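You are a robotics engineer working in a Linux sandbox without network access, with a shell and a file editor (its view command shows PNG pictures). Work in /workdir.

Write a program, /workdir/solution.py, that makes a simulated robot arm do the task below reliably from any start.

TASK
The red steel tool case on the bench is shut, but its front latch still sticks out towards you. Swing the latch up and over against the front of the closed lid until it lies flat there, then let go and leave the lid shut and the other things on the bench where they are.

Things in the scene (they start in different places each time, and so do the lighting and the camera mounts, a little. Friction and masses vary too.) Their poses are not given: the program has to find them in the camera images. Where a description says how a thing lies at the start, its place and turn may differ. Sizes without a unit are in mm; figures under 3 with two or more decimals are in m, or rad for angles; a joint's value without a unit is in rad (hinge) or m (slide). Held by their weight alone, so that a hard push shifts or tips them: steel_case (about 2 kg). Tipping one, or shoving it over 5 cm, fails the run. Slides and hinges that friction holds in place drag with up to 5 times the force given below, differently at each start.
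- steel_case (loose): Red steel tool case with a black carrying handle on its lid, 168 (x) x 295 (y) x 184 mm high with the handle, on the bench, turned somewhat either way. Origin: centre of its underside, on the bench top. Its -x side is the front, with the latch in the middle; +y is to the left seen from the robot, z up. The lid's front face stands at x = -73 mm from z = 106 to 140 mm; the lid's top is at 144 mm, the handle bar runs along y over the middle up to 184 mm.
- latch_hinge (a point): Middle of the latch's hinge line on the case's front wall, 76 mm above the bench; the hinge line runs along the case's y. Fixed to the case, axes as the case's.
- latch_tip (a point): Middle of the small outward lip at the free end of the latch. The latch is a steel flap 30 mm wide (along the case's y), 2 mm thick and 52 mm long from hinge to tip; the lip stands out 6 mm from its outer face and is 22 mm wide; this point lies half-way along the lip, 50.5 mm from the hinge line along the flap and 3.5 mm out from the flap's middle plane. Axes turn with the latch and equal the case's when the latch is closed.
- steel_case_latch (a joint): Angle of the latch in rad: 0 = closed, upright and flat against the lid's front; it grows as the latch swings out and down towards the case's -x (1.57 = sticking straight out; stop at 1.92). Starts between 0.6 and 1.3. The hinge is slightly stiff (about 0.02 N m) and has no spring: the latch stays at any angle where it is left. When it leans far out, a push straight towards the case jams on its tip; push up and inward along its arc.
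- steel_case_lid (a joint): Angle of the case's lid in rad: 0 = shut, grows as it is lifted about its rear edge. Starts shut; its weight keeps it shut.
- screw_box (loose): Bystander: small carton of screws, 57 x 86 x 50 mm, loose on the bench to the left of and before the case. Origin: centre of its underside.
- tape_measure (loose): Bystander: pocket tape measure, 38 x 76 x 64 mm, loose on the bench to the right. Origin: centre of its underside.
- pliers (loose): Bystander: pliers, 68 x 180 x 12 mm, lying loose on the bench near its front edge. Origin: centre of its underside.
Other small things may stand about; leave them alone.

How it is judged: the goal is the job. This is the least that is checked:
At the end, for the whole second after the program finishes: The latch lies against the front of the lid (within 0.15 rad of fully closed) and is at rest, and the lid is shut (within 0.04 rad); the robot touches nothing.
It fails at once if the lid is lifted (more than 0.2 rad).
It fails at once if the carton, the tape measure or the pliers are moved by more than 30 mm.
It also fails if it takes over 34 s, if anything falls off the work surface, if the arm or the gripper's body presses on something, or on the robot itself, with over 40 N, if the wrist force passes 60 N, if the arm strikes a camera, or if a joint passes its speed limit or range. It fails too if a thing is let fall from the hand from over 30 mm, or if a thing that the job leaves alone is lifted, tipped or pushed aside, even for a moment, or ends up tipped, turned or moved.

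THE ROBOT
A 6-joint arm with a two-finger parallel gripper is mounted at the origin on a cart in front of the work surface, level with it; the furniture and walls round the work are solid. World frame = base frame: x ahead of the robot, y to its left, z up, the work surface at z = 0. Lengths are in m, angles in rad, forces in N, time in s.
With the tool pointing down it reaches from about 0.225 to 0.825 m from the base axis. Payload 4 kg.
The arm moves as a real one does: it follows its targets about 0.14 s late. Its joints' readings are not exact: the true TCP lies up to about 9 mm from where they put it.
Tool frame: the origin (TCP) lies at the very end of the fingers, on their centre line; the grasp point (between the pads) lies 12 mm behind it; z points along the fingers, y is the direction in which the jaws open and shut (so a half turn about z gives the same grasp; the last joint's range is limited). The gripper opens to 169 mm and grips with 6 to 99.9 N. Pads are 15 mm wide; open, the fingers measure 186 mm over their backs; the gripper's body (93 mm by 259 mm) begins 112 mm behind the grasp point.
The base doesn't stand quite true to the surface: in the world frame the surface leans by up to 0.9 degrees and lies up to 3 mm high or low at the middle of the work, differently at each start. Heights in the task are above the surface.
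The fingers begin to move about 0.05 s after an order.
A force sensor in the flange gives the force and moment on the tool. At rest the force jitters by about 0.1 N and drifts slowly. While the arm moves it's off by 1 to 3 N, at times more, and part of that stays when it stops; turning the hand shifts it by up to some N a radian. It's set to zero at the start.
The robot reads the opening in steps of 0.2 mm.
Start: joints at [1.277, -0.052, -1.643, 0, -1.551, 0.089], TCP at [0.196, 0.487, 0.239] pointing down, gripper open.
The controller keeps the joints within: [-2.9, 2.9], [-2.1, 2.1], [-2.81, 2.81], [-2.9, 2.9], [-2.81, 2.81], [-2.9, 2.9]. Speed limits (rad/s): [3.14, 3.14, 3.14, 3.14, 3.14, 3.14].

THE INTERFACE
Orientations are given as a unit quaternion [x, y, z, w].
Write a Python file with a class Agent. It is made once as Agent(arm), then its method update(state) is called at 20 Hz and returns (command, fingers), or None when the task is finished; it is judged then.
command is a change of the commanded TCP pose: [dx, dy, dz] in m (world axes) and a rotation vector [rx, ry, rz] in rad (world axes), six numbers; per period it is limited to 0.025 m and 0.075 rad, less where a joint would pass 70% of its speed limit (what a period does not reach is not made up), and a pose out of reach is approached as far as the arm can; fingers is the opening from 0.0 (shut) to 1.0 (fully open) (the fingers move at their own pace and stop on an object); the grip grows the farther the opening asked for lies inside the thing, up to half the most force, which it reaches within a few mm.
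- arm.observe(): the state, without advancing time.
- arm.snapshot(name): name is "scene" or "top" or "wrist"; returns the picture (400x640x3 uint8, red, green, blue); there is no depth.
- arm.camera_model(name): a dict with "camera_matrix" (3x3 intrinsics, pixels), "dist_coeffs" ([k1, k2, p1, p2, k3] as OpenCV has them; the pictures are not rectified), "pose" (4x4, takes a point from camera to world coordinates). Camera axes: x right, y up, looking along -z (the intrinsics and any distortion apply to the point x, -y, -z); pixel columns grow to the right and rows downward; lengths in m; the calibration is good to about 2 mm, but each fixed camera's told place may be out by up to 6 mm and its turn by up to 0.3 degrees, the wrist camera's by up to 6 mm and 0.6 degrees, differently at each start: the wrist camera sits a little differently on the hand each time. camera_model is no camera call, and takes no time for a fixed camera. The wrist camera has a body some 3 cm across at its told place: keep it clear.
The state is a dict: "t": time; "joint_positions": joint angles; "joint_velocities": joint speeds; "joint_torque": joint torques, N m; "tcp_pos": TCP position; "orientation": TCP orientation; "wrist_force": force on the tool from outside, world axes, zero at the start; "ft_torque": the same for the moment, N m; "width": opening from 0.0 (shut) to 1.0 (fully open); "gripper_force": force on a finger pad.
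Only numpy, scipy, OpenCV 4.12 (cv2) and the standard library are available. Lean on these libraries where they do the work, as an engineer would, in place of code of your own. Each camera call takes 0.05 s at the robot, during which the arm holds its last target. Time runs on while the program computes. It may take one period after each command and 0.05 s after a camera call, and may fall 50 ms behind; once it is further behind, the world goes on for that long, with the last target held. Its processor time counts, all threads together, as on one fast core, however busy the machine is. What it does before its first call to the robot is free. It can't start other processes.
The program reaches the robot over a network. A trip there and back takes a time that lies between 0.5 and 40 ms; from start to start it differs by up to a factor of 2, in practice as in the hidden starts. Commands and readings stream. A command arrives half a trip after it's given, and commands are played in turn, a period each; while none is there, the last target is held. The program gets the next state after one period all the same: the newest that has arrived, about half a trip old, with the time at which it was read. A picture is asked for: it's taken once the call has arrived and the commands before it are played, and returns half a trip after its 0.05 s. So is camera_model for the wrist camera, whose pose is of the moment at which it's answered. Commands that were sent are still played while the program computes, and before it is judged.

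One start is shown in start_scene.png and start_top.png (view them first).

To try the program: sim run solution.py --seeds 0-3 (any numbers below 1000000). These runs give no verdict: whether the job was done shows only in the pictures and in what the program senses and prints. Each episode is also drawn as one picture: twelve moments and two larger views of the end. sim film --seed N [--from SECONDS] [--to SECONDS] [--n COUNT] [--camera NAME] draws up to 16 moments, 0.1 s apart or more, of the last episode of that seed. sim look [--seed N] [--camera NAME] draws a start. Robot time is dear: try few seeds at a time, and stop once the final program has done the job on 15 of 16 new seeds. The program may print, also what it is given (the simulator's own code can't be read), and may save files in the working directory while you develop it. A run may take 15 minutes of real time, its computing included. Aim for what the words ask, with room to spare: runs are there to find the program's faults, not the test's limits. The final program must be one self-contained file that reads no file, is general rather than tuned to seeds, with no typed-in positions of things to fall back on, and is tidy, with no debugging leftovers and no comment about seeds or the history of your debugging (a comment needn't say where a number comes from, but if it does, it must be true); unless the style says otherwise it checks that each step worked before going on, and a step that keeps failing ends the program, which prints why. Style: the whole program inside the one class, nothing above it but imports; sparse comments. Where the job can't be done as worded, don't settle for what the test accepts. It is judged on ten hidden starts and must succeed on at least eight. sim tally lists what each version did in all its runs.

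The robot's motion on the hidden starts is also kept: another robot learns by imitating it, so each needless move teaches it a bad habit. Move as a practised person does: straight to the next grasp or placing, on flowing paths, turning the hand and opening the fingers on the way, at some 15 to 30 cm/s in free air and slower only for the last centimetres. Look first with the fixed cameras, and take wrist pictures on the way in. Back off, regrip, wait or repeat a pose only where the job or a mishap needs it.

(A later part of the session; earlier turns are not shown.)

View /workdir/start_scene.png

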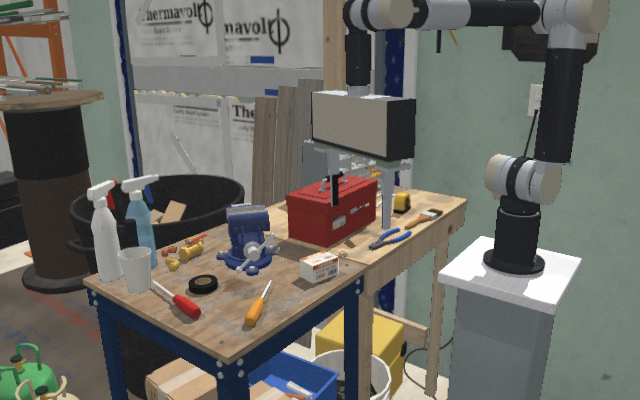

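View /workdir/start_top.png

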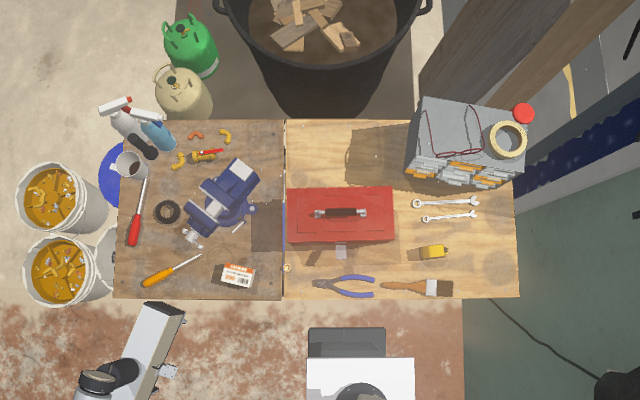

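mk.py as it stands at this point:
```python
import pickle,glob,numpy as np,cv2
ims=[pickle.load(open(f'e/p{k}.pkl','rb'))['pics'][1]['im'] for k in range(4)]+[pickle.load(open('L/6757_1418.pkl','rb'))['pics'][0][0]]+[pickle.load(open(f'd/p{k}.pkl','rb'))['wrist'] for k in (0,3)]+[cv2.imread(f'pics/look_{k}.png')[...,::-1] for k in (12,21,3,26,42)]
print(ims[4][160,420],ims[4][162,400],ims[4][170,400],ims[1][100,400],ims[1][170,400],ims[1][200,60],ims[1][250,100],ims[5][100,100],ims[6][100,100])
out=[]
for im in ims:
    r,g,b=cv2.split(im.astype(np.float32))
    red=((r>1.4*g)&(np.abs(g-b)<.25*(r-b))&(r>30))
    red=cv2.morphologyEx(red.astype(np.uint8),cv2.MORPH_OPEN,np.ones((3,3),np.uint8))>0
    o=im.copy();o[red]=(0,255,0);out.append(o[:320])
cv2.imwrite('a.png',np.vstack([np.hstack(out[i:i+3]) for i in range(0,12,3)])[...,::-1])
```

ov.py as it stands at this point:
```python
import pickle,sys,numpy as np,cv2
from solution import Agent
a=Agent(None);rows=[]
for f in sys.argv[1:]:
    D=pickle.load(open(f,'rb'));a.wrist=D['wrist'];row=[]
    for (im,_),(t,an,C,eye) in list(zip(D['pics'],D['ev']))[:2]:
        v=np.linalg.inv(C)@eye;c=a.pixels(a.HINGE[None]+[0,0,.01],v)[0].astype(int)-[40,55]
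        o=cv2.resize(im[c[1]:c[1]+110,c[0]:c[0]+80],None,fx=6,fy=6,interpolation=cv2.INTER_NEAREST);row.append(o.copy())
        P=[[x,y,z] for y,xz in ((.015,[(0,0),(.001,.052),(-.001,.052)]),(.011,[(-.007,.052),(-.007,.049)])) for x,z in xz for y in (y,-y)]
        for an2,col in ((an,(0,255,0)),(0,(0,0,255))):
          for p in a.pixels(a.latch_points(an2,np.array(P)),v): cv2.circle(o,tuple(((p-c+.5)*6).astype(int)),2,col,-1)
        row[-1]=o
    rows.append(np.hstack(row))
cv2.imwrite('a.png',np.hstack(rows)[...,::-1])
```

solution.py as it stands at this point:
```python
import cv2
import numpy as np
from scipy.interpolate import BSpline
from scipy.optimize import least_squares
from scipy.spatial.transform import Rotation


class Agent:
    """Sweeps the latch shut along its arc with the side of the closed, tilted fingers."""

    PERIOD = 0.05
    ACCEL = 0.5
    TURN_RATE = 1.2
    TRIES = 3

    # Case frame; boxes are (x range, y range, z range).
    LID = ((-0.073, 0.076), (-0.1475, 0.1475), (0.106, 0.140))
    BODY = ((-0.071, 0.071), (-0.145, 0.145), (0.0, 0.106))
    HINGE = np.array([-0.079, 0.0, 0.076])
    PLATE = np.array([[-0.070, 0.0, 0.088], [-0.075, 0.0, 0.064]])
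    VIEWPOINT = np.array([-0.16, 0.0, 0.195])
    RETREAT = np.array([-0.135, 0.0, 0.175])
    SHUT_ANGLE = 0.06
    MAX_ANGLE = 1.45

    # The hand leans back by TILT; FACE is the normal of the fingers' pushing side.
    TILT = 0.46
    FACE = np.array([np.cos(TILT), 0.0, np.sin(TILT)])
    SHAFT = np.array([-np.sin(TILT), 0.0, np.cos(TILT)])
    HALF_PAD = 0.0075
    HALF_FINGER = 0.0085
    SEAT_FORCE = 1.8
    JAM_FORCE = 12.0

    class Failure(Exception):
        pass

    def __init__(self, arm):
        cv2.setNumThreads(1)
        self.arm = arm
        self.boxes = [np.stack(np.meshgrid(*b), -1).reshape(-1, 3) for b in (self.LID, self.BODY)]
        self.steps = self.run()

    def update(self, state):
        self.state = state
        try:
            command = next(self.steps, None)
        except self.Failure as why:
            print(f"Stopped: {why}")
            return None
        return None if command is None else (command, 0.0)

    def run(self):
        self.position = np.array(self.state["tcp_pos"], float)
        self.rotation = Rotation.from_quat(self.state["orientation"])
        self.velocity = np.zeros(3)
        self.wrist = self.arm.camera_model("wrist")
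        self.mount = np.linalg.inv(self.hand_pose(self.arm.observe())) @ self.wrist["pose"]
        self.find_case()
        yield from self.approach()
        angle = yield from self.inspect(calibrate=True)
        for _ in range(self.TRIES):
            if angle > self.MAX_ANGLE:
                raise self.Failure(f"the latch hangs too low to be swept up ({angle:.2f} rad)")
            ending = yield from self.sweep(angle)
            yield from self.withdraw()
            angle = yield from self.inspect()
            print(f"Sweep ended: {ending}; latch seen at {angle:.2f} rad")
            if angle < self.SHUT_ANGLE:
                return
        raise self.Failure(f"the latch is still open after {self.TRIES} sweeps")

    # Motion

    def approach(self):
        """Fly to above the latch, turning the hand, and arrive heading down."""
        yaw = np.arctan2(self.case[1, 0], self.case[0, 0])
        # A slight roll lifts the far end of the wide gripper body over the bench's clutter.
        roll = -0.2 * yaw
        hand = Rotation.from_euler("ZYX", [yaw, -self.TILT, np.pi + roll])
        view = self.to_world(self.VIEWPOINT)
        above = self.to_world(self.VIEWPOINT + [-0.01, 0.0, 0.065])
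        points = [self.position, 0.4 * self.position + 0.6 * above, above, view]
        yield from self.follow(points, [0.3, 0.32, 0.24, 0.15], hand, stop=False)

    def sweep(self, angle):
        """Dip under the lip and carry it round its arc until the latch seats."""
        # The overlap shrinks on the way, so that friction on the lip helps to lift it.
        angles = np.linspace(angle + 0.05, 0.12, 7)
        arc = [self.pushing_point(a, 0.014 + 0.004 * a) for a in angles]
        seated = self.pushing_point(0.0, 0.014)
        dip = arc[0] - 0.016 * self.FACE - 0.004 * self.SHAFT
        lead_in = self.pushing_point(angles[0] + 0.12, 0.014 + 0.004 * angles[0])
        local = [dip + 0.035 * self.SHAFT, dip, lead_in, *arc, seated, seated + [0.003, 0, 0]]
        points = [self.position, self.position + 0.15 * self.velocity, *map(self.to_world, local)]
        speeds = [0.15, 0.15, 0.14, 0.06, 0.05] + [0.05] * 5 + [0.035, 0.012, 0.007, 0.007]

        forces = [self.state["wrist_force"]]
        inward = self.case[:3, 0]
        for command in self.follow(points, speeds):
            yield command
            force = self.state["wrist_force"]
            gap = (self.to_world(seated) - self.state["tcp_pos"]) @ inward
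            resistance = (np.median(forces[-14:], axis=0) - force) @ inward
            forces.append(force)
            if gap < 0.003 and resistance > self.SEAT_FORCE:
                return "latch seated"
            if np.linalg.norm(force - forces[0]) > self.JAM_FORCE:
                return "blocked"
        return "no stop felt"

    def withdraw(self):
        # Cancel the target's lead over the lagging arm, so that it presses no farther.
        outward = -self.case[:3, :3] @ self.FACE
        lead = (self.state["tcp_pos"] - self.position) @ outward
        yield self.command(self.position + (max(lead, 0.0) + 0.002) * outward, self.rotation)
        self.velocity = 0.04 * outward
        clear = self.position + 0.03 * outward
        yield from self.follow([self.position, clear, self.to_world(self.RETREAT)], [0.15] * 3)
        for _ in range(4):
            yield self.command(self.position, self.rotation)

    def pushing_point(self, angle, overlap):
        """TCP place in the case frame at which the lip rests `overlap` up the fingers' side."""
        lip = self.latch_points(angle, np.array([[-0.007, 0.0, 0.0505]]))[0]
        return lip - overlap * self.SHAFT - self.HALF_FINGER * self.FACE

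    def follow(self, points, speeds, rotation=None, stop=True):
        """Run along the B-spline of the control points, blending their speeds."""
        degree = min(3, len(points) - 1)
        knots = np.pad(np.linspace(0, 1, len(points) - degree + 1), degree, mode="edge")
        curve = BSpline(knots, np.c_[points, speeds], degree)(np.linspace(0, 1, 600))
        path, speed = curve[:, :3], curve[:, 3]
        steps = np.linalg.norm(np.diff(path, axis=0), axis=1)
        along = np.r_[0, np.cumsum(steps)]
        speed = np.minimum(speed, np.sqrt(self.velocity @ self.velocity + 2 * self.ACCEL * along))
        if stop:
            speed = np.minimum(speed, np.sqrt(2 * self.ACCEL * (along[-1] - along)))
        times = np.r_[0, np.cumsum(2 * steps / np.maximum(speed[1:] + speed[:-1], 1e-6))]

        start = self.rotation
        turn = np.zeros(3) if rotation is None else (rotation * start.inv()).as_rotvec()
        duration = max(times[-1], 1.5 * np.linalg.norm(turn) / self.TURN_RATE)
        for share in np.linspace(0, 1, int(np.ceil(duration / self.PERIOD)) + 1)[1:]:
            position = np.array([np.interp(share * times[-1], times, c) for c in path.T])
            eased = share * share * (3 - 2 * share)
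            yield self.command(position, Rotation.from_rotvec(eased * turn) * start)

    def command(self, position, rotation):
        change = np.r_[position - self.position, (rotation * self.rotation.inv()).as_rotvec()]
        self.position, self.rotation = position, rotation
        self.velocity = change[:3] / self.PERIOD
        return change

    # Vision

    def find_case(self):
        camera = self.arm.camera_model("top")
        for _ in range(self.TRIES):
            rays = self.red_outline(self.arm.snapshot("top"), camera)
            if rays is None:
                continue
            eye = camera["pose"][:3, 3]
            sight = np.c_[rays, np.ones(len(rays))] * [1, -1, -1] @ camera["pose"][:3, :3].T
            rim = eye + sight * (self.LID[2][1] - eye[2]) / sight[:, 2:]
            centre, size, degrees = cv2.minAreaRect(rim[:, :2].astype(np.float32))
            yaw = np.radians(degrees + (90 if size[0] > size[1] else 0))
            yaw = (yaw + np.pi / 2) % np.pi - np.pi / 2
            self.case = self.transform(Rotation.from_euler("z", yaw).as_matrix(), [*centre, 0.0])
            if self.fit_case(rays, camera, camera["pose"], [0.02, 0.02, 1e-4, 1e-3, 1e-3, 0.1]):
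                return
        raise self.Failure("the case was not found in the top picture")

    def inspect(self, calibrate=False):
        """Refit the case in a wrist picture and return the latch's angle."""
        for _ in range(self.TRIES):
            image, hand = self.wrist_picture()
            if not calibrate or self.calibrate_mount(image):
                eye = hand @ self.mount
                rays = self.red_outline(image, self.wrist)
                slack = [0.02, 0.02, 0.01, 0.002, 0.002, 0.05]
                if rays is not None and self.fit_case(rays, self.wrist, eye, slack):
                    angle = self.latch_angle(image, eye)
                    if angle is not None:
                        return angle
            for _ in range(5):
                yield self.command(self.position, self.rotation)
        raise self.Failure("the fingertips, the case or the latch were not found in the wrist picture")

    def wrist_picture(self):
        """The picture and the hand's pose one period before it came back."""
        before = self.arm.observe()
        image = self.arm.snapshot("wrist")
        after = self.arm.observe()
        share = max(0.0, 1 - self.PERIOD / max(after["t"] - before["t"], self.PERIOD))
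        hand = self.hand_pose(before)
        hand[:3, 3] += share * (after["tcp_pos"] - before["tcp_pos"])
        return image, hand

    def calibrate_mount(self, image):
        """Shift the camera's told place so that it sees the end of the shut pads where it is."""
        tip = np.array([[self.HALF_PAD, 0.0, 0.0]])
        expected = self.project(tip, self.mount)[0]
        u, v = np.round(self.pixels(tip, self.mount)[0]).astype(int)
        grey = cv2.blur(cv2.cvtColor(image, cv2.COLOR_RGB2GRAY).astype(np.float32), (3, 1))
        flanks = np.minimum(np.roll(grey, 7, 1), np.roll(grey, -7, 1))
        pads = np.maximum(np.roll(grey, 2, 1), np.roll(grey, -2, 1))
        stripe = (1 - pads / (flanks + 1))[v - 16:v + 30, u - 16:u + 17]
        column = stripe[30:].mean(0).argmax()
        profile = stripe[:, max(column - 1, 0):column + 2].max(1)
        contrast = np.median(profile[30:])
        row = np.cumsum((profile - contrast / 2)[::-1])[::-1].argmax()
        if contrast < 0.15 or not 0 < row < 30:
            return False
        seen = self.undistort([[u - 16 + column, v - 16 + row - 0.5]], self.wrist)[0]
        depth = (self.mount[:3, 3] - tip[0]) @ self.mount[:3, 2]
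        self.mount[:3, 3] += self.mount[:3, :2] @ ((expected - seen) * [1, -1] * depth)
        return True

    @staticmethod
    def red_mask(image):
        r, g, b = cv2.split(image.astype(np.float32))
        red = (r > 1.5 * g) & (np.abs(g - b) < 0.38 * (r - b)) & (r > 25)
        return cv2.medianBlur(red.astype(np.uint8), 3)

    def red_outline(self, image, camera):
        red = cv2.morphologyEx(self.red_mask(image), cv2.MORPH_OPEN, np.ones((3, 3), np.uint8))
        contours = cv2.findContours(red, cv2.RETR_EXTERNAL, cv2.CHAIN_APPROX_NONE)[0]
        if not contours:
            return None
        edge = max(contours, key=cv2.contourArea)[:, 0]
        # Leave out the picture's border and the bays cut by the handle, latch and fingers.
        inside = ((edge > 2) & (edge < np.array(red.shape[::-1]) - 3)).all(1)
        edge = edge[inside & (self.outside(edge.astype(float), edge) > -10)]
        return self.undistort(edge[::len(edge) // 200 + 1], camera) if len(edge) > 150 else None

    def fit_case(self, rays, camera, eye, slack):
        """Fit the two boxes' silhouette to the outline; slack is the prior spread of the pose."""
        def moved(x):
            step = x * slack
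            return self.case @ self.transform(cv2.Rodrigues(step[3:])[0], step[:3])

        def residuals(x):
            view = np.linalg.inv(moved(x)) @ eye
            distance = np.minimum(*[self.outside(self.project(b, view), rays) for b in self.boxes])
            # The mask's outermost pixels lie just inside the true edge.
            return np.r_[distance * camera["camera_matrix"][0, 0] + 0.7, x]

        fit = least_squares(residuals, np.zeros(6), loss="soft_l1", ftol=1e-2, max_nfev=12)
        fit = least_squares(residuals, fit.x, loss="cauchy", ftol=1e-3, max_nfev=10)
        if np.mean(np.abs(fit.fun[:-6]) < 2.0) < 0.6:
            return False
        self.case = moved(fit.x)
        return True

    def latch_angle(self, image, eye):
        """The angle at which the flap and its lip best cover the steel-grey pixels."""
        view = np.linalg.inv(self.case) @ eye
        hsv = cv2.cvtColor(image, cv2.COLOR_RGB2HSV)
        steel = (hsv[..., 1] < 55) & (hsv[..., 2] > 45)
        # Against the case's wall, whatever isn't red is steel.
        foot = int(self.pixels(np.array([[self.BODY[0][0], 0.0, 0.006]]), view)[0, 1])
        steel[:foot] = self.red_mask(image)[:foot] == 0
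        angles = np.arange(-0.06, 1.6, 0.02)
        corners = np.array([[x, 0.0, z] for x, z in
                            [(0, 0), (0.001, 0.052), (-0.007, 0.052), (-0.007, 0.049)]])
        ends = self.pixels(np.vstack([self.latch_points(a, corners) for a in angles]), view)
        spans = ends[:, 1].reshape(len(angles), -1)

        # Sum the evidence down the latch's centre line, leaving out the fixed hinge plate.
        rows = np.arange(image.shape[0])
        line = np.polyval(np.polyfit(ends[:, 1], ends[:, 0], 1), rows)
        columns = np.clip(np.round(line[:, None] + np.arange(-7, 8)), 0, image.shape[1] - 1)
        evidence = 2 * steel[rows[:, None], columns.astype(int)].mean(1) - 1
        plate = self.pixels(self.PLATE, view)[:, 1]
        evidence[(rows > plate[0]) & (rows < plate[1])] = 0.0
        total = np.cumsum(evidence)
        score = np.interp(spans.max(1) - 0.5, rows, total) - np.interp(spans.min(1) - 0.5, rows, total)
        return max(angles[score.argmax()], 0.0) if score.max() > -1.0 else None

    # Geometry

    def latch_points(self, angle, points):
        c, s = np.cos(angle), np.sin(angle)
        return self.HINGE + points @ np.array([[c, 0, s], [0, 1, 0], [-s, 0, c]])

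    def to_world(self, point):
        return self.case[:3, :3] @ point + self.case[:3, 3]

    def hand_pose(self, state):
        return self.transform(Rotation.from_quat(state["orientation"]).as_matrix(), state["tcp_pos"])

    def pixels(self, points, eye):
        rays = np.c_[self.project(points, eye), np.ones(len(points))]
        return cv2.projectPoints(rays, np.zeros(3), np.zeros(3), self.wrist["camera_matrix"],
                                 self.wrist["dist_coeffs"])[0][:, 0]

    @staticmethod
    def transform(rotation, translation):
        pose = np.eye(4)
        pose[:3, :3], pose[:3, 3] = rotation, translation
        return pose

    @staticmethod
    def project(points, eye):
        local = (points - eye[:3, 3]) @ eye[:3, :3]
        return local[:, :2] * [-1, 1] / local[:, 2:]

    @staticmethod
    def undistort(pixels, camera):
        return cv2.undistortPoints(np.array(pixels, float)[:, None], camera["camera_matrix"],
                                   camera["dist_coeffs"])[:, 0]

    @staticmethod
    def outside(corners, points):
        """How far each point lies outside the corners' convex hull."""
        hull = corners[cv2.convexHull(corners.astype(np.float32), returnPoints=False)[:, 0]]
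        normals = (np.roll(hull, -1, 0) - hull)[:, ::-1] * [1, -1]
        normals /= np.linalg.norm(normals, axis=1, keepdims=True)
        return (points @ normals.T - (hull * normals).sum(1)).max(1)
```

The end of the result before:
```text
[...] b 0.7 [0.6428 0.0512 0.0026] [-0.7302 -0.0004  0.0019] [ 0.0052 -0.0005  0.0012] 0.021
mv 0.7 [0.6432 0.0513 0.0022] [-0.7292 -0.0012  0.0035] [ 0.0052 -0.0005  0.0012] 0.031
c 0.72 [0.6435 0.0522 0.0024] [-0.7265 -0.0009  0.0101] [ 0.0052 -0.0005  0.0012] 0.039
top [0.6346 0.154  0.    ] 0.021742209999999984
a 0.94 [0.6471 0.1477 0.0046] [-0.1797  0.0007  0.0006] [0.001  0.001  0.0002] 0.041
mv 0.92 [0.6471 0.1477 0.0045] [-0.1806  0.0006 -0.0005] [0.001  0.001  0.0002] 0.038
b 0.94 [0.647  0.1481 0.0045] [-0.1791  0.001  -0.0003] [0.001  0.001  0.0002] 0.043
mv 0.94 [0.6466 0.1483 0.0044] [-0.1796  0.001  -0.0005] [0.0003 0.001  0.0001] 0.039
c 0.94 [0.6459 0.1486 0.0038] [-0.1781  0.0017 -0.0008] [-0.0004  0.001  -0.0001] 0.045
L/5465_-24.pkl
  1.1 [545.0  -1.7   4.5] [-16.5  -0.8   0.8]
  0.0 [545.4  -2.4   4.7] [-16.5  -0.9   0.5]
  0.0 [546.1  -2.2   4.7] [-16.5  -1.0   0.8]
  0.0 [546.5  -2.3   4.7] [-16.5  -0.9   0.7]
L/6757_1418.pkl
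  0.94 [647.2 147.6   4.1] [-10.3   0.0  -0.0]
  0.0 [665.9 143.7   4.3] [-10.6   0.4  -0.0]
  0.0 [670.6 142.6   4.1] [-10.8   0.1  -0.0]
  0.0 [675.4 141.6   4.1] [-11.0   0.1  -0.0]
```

```bash
cd /workdir; sed -i 's/red=((r>1.4.*/red=cv2.medianBlur(((r>1.5*g)\&(np.abs(g-b)<.38*(r-b))\&(r>25)).astype(np.uint8),3)/' mk.py; python3 mk.py
```

View /workdir/a.png

```text
[122  59  49] [80 43 35] [145 123  95] [180  74  66] [101  50  40] [182 146 118] [191 172 145] [138 107  86] [161 117  86]
```

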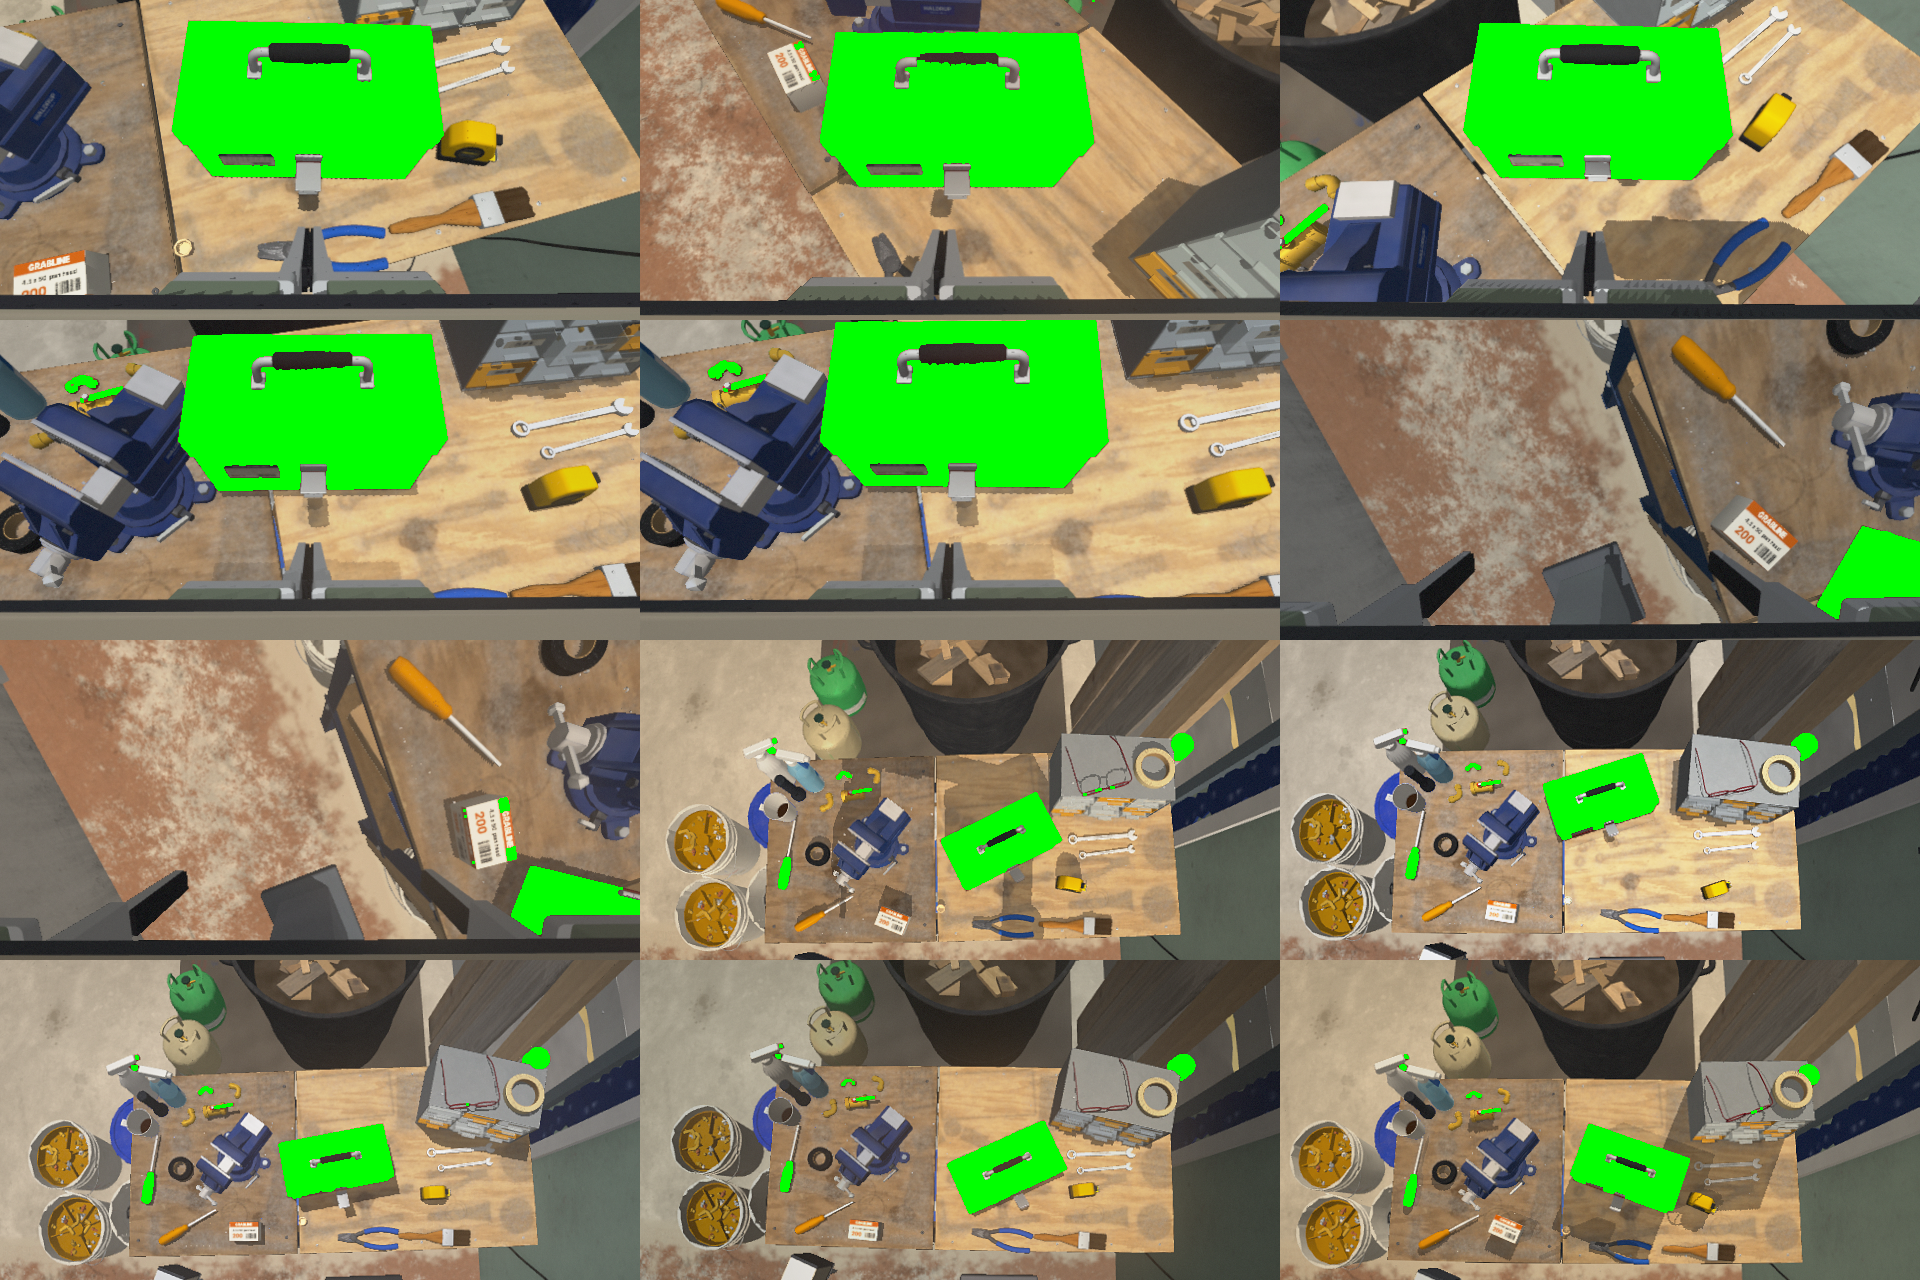

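```bash
cd /workdir; sed -i 's/< 0.38 \* (r - b)/< 0.36 * (r - b)/' solution.py; mkdir -p L0; mv L/* L0/; cat solution.py wrap.txt > dbg.py; for s in 4 109 120 147; do sim run dbg.py --seeds $s; done 2>&1 | grep -v drawn; python3 ov.py $(ls L/*.pkl | head -2); mv a.png a1.png;  python3 ov.py $(ls L/*.pkl | tail -2); python3 -c "
import cv2,numpy as np
cv2.imwrite('a.png',np.vstack([cv2.imread('a1.png'),cv2.imread('a.png')]))"; ls pics/film*
```

View /workdir/a.png

```text
seed 4: ran (7.41 s)
  peaks (forces smoothed over 0.04 s; joint_speed as a share of its limit): {'wrist_N': 4.47, 'joint_speed': 0.22}
  printed:
    Sweep ended: latch seated; latch seen at 0.00 rad
    L/6459_1472.pkl angles [np.float64(0.94), 0.0] yaw -10 case shift mm [ 0.4 -0.3 -0.1] maxq [1.28 0.48 2.28 0.4  1.55 1.02]
1 run
seed 109: ran (7.06 s)
  peaks (forces smoothed over 0.04 s; joint_speed as a share of its limit): {'wrist_N': 4.61, 'joint_speed': 0.24}
  printed:
    Sweep ended: latch seated; latch seen at 0.00 rad
    L/5150_2310.pkl angles [np.float64(0.82), 0.0] yaw 31 case shift mm [ 0.3  0.3 -0.2] maxq [1.28 0.93 2.53 0.19 1.55 0.25]
1 run
seed 120: ran (7.56 s)
  peaks (forces smoothed over 0.04 s; joint_speed as a share of its limit): {'wrist_N': 5.04, 'joint_speed': 0.19}
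  printed:
    Sweep ended: latch seated; latch seen at 0.00 rad
    L/7171_1088.pkl angles [np.float64(0.8), np.float64(0.0)] yaw 17 case shift mm [0.3 1.6 0.8] maxq [1.28 0.51 2.17 0.1  1.55 0.1 ]
1 run
seed 147: ran (7.51 s)
  peaks (forces smoothed over 0.04 s; joint_speed as a share of its limit): {'wrist_N': 4.61, 'joint_speed': 0.3}
  printed:
    Sweep ended: latch seated; latch seen at 0.00 rad
    L/6036_964.pkl angles [np.float64(0.78), np.float64(0.0)] yaw -35 case shift mm [-0.3 -0.1  0.9] maxq [1.28 0.43 2.25 0.5  1.55 1.55]
1 run
pics/film_10_1.png
pics/film_10_2.png
pics/film_10_3.png
pics/film_10_4.png
pics/film_12_3.png
pics/film_12_4.png
pics/film_13_4.png
pics/film_14_109.png
pics/film_15_120.png
pics/film_16_147.png
```

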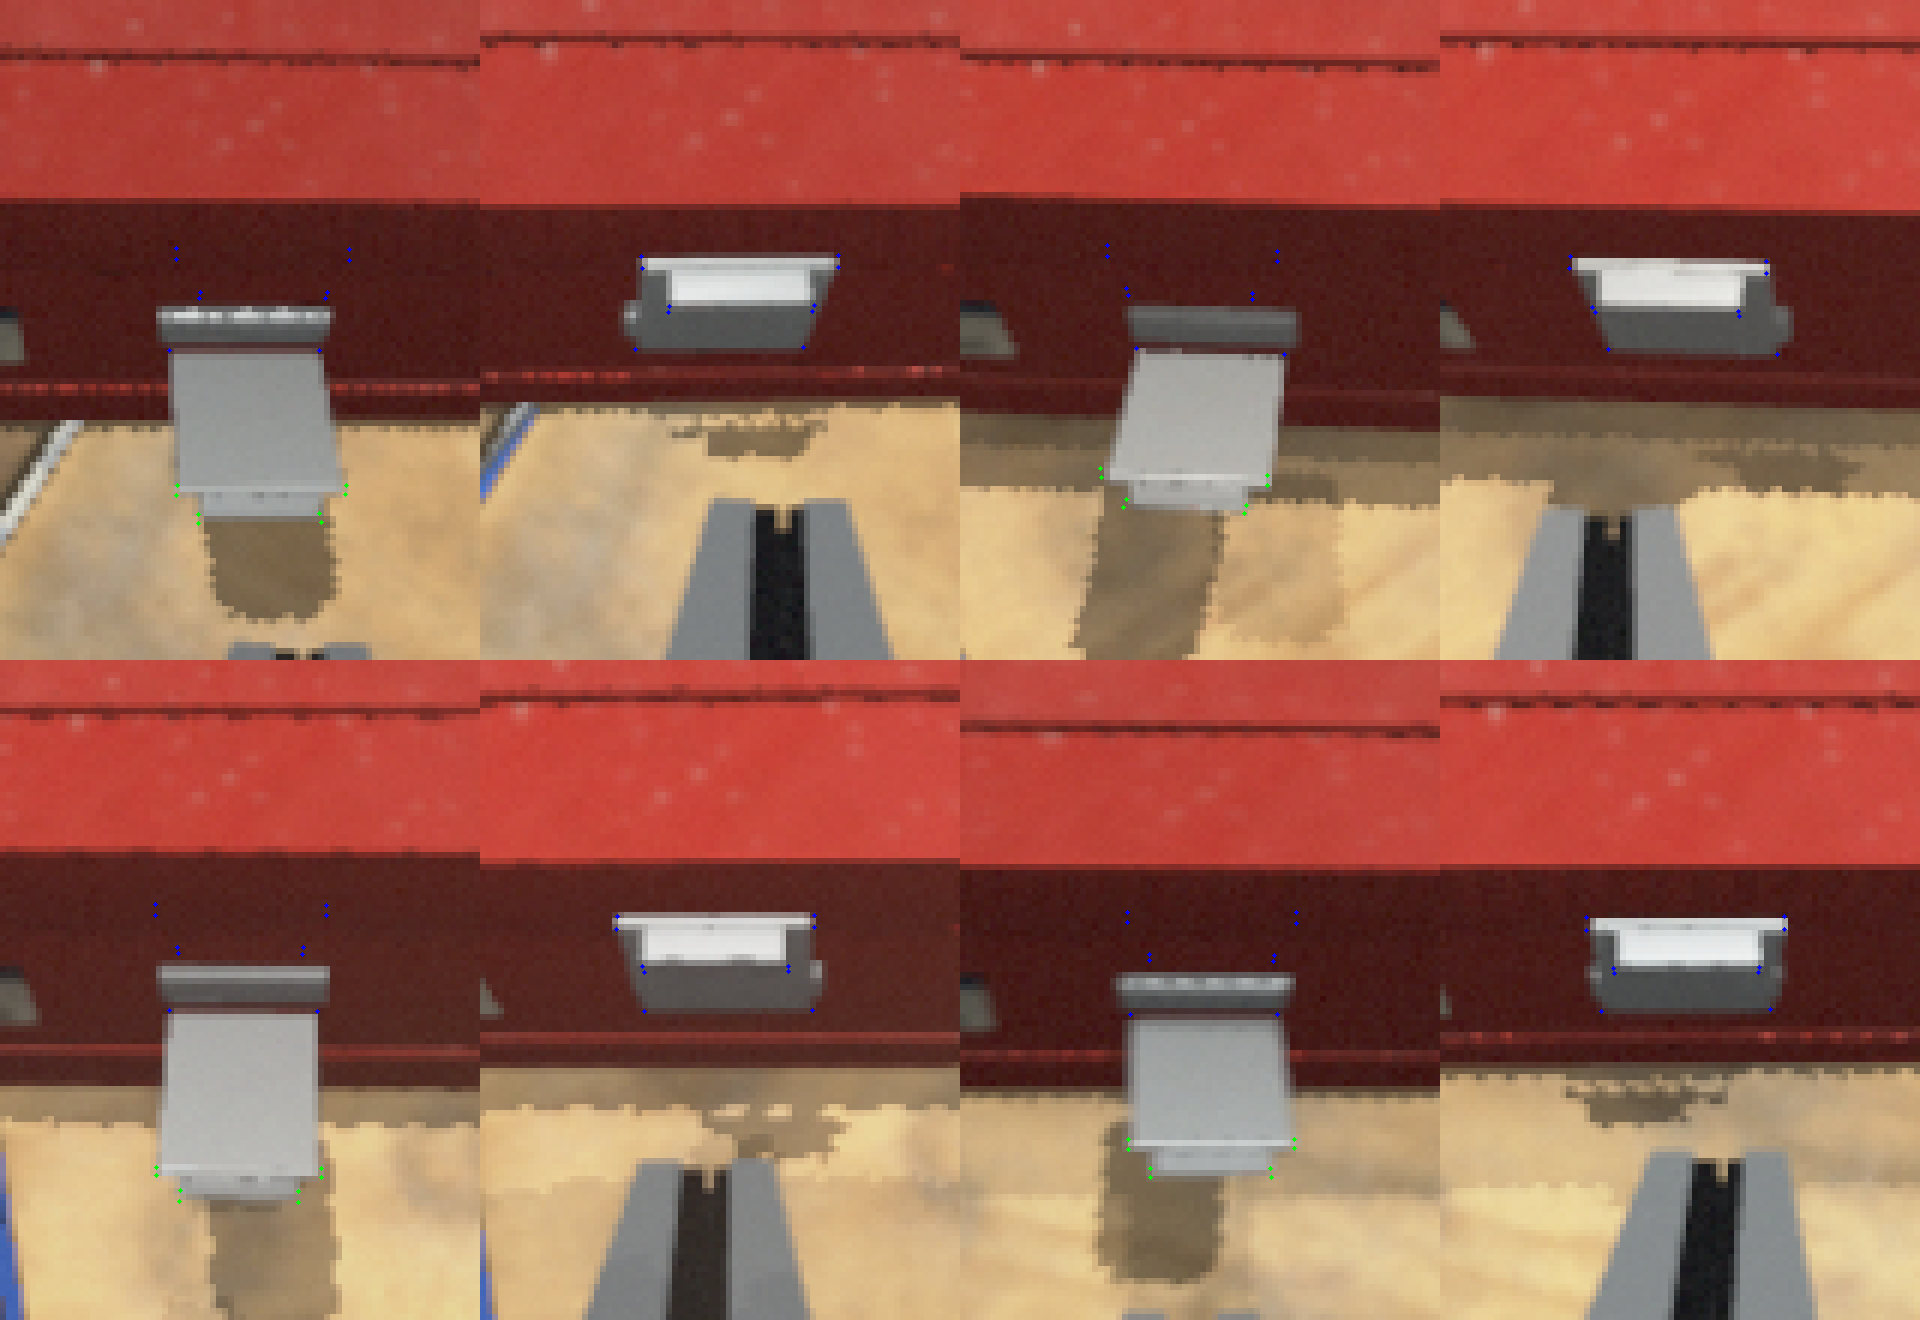

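```bash
cd /workdir; python3 - <<'E'
s=open('solution.py').read()
s=s.replace("angle = yield from self.inspect(calibrate=True)","angle = min((yield from self.inspect(calibrate=True)), self.MAX_START_ANGLE)")
s=s.replace("    MAX_ANGLE = 1.45","    MAX_START_ANGLE = 1.3\n    MAX_ANGLE = 1.45")
open('solution.py','w').write(s)
E
mv L/* L0/; cat solution.py wrap.txt > dbg.py; for s in 130 113 124; do sim run dbg.py --seeds $s; done 2>&1 | grep -v drawn
cat > pl.py <<'E'
import pickle,glob,numpy as np,cv2
fs=sorted(glob.glob('L/*.pkl'))[:8];out=[]
for f in fs:
    D=pickle.load(open(f,'rb'));C=D['ev'][0][2];t=np.array([s['t'] for s,_ in D['log']]);P=np.array([(s['tcp_pos']-C[:3,3])@C[:3,:3] for s,_ in D['log']]);F=np.array([s['wrist_force']@C[:3,:3] for s,_ in D['log']])
    im=np.full((300,1300,3),255,np.uint8);pl=lambda x,y,c:cv2.polylines(im,[np.c_[x,y].astype(np.int32)],False,c,1,cv2.LINE_AA)
    pl(300+(P[:,0]+.07)*1300,340-P[:,2]*1300,(0,0,0));v=np.linalg.norm(np.diff(P,axis=0),axis=1)/np.diff(t)
    pl(350+t[1:]*100,290-v*700,(0,0,0))
    for i,c in enumerate([(0,0,255),(0,160,0),(255,0,0)]): pl(350+t*100,100-F[:,i]*15,c)
    pl([350,1300],[100,100],(180,180,180));cv2.putText(im,f+' %.1f'%(P[:,0][t>t[-1]-2.5].max()*1e3),(5,20),0,.6,(0,0,0));out.append(im)
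cv2.imwrite('a.png',np.vstack(out))
E
python3 pl.py
```

View /workdir/a.png

View /workdir/pics/film_15_120.png

```text
seed 130: ran (8.01 s)
  peaks (forces smoothed over 0.04 s; joint_speed as a share of its limit): {'wrist_N': 4.44, 'joint_speed': 0.25}
  printed:
    Sweep ended: latch seated; latch seen at 0.00 rad
    L/5710_720.pkl angles [np.float64(1.08), 0.0] yaw 15 case shift mm [ 0.1  0.1 -0.4] maxq [1.28 0.87 2.52 0.16 1.55 0.25]
1 run
seed 113: ran (8.41 s)
  peaks (forces smoothed over 0.04 s; joint_speed as a share of its limit): {'wrist_N': 5.88, 'joint_speed': 0.26}
  printed:
    Sweep ended: latch seated; latch seen at 0.00 rad
    L/5907_494.pkl angles [np.float64(1.58), np.float64(0.0)] yaw 19 case shift mm [ 1.  -0.1 -0.3] maxq [1.28 0.8  2.47 0.12 1.55 0.3 ]
1 run
seed 124: ran (8.06 s)
  peaks (forces smoothed over 0.04 s; joint_speed as a share of its limit): {'wrist_N': 4.69, 'joint_speed': 0.33}
  printed:
    Sweep ended: no stop felt; latch seen at 0.00 rad
    L/5350_441.pkl angles [np.float64(0.7), np.float64(0.0)] yaw 25 case shift mm [ 4.   0.3 -0.2] maxq [1.28 0.93 2.51 0.15 1.55 0.53]
1 run
```

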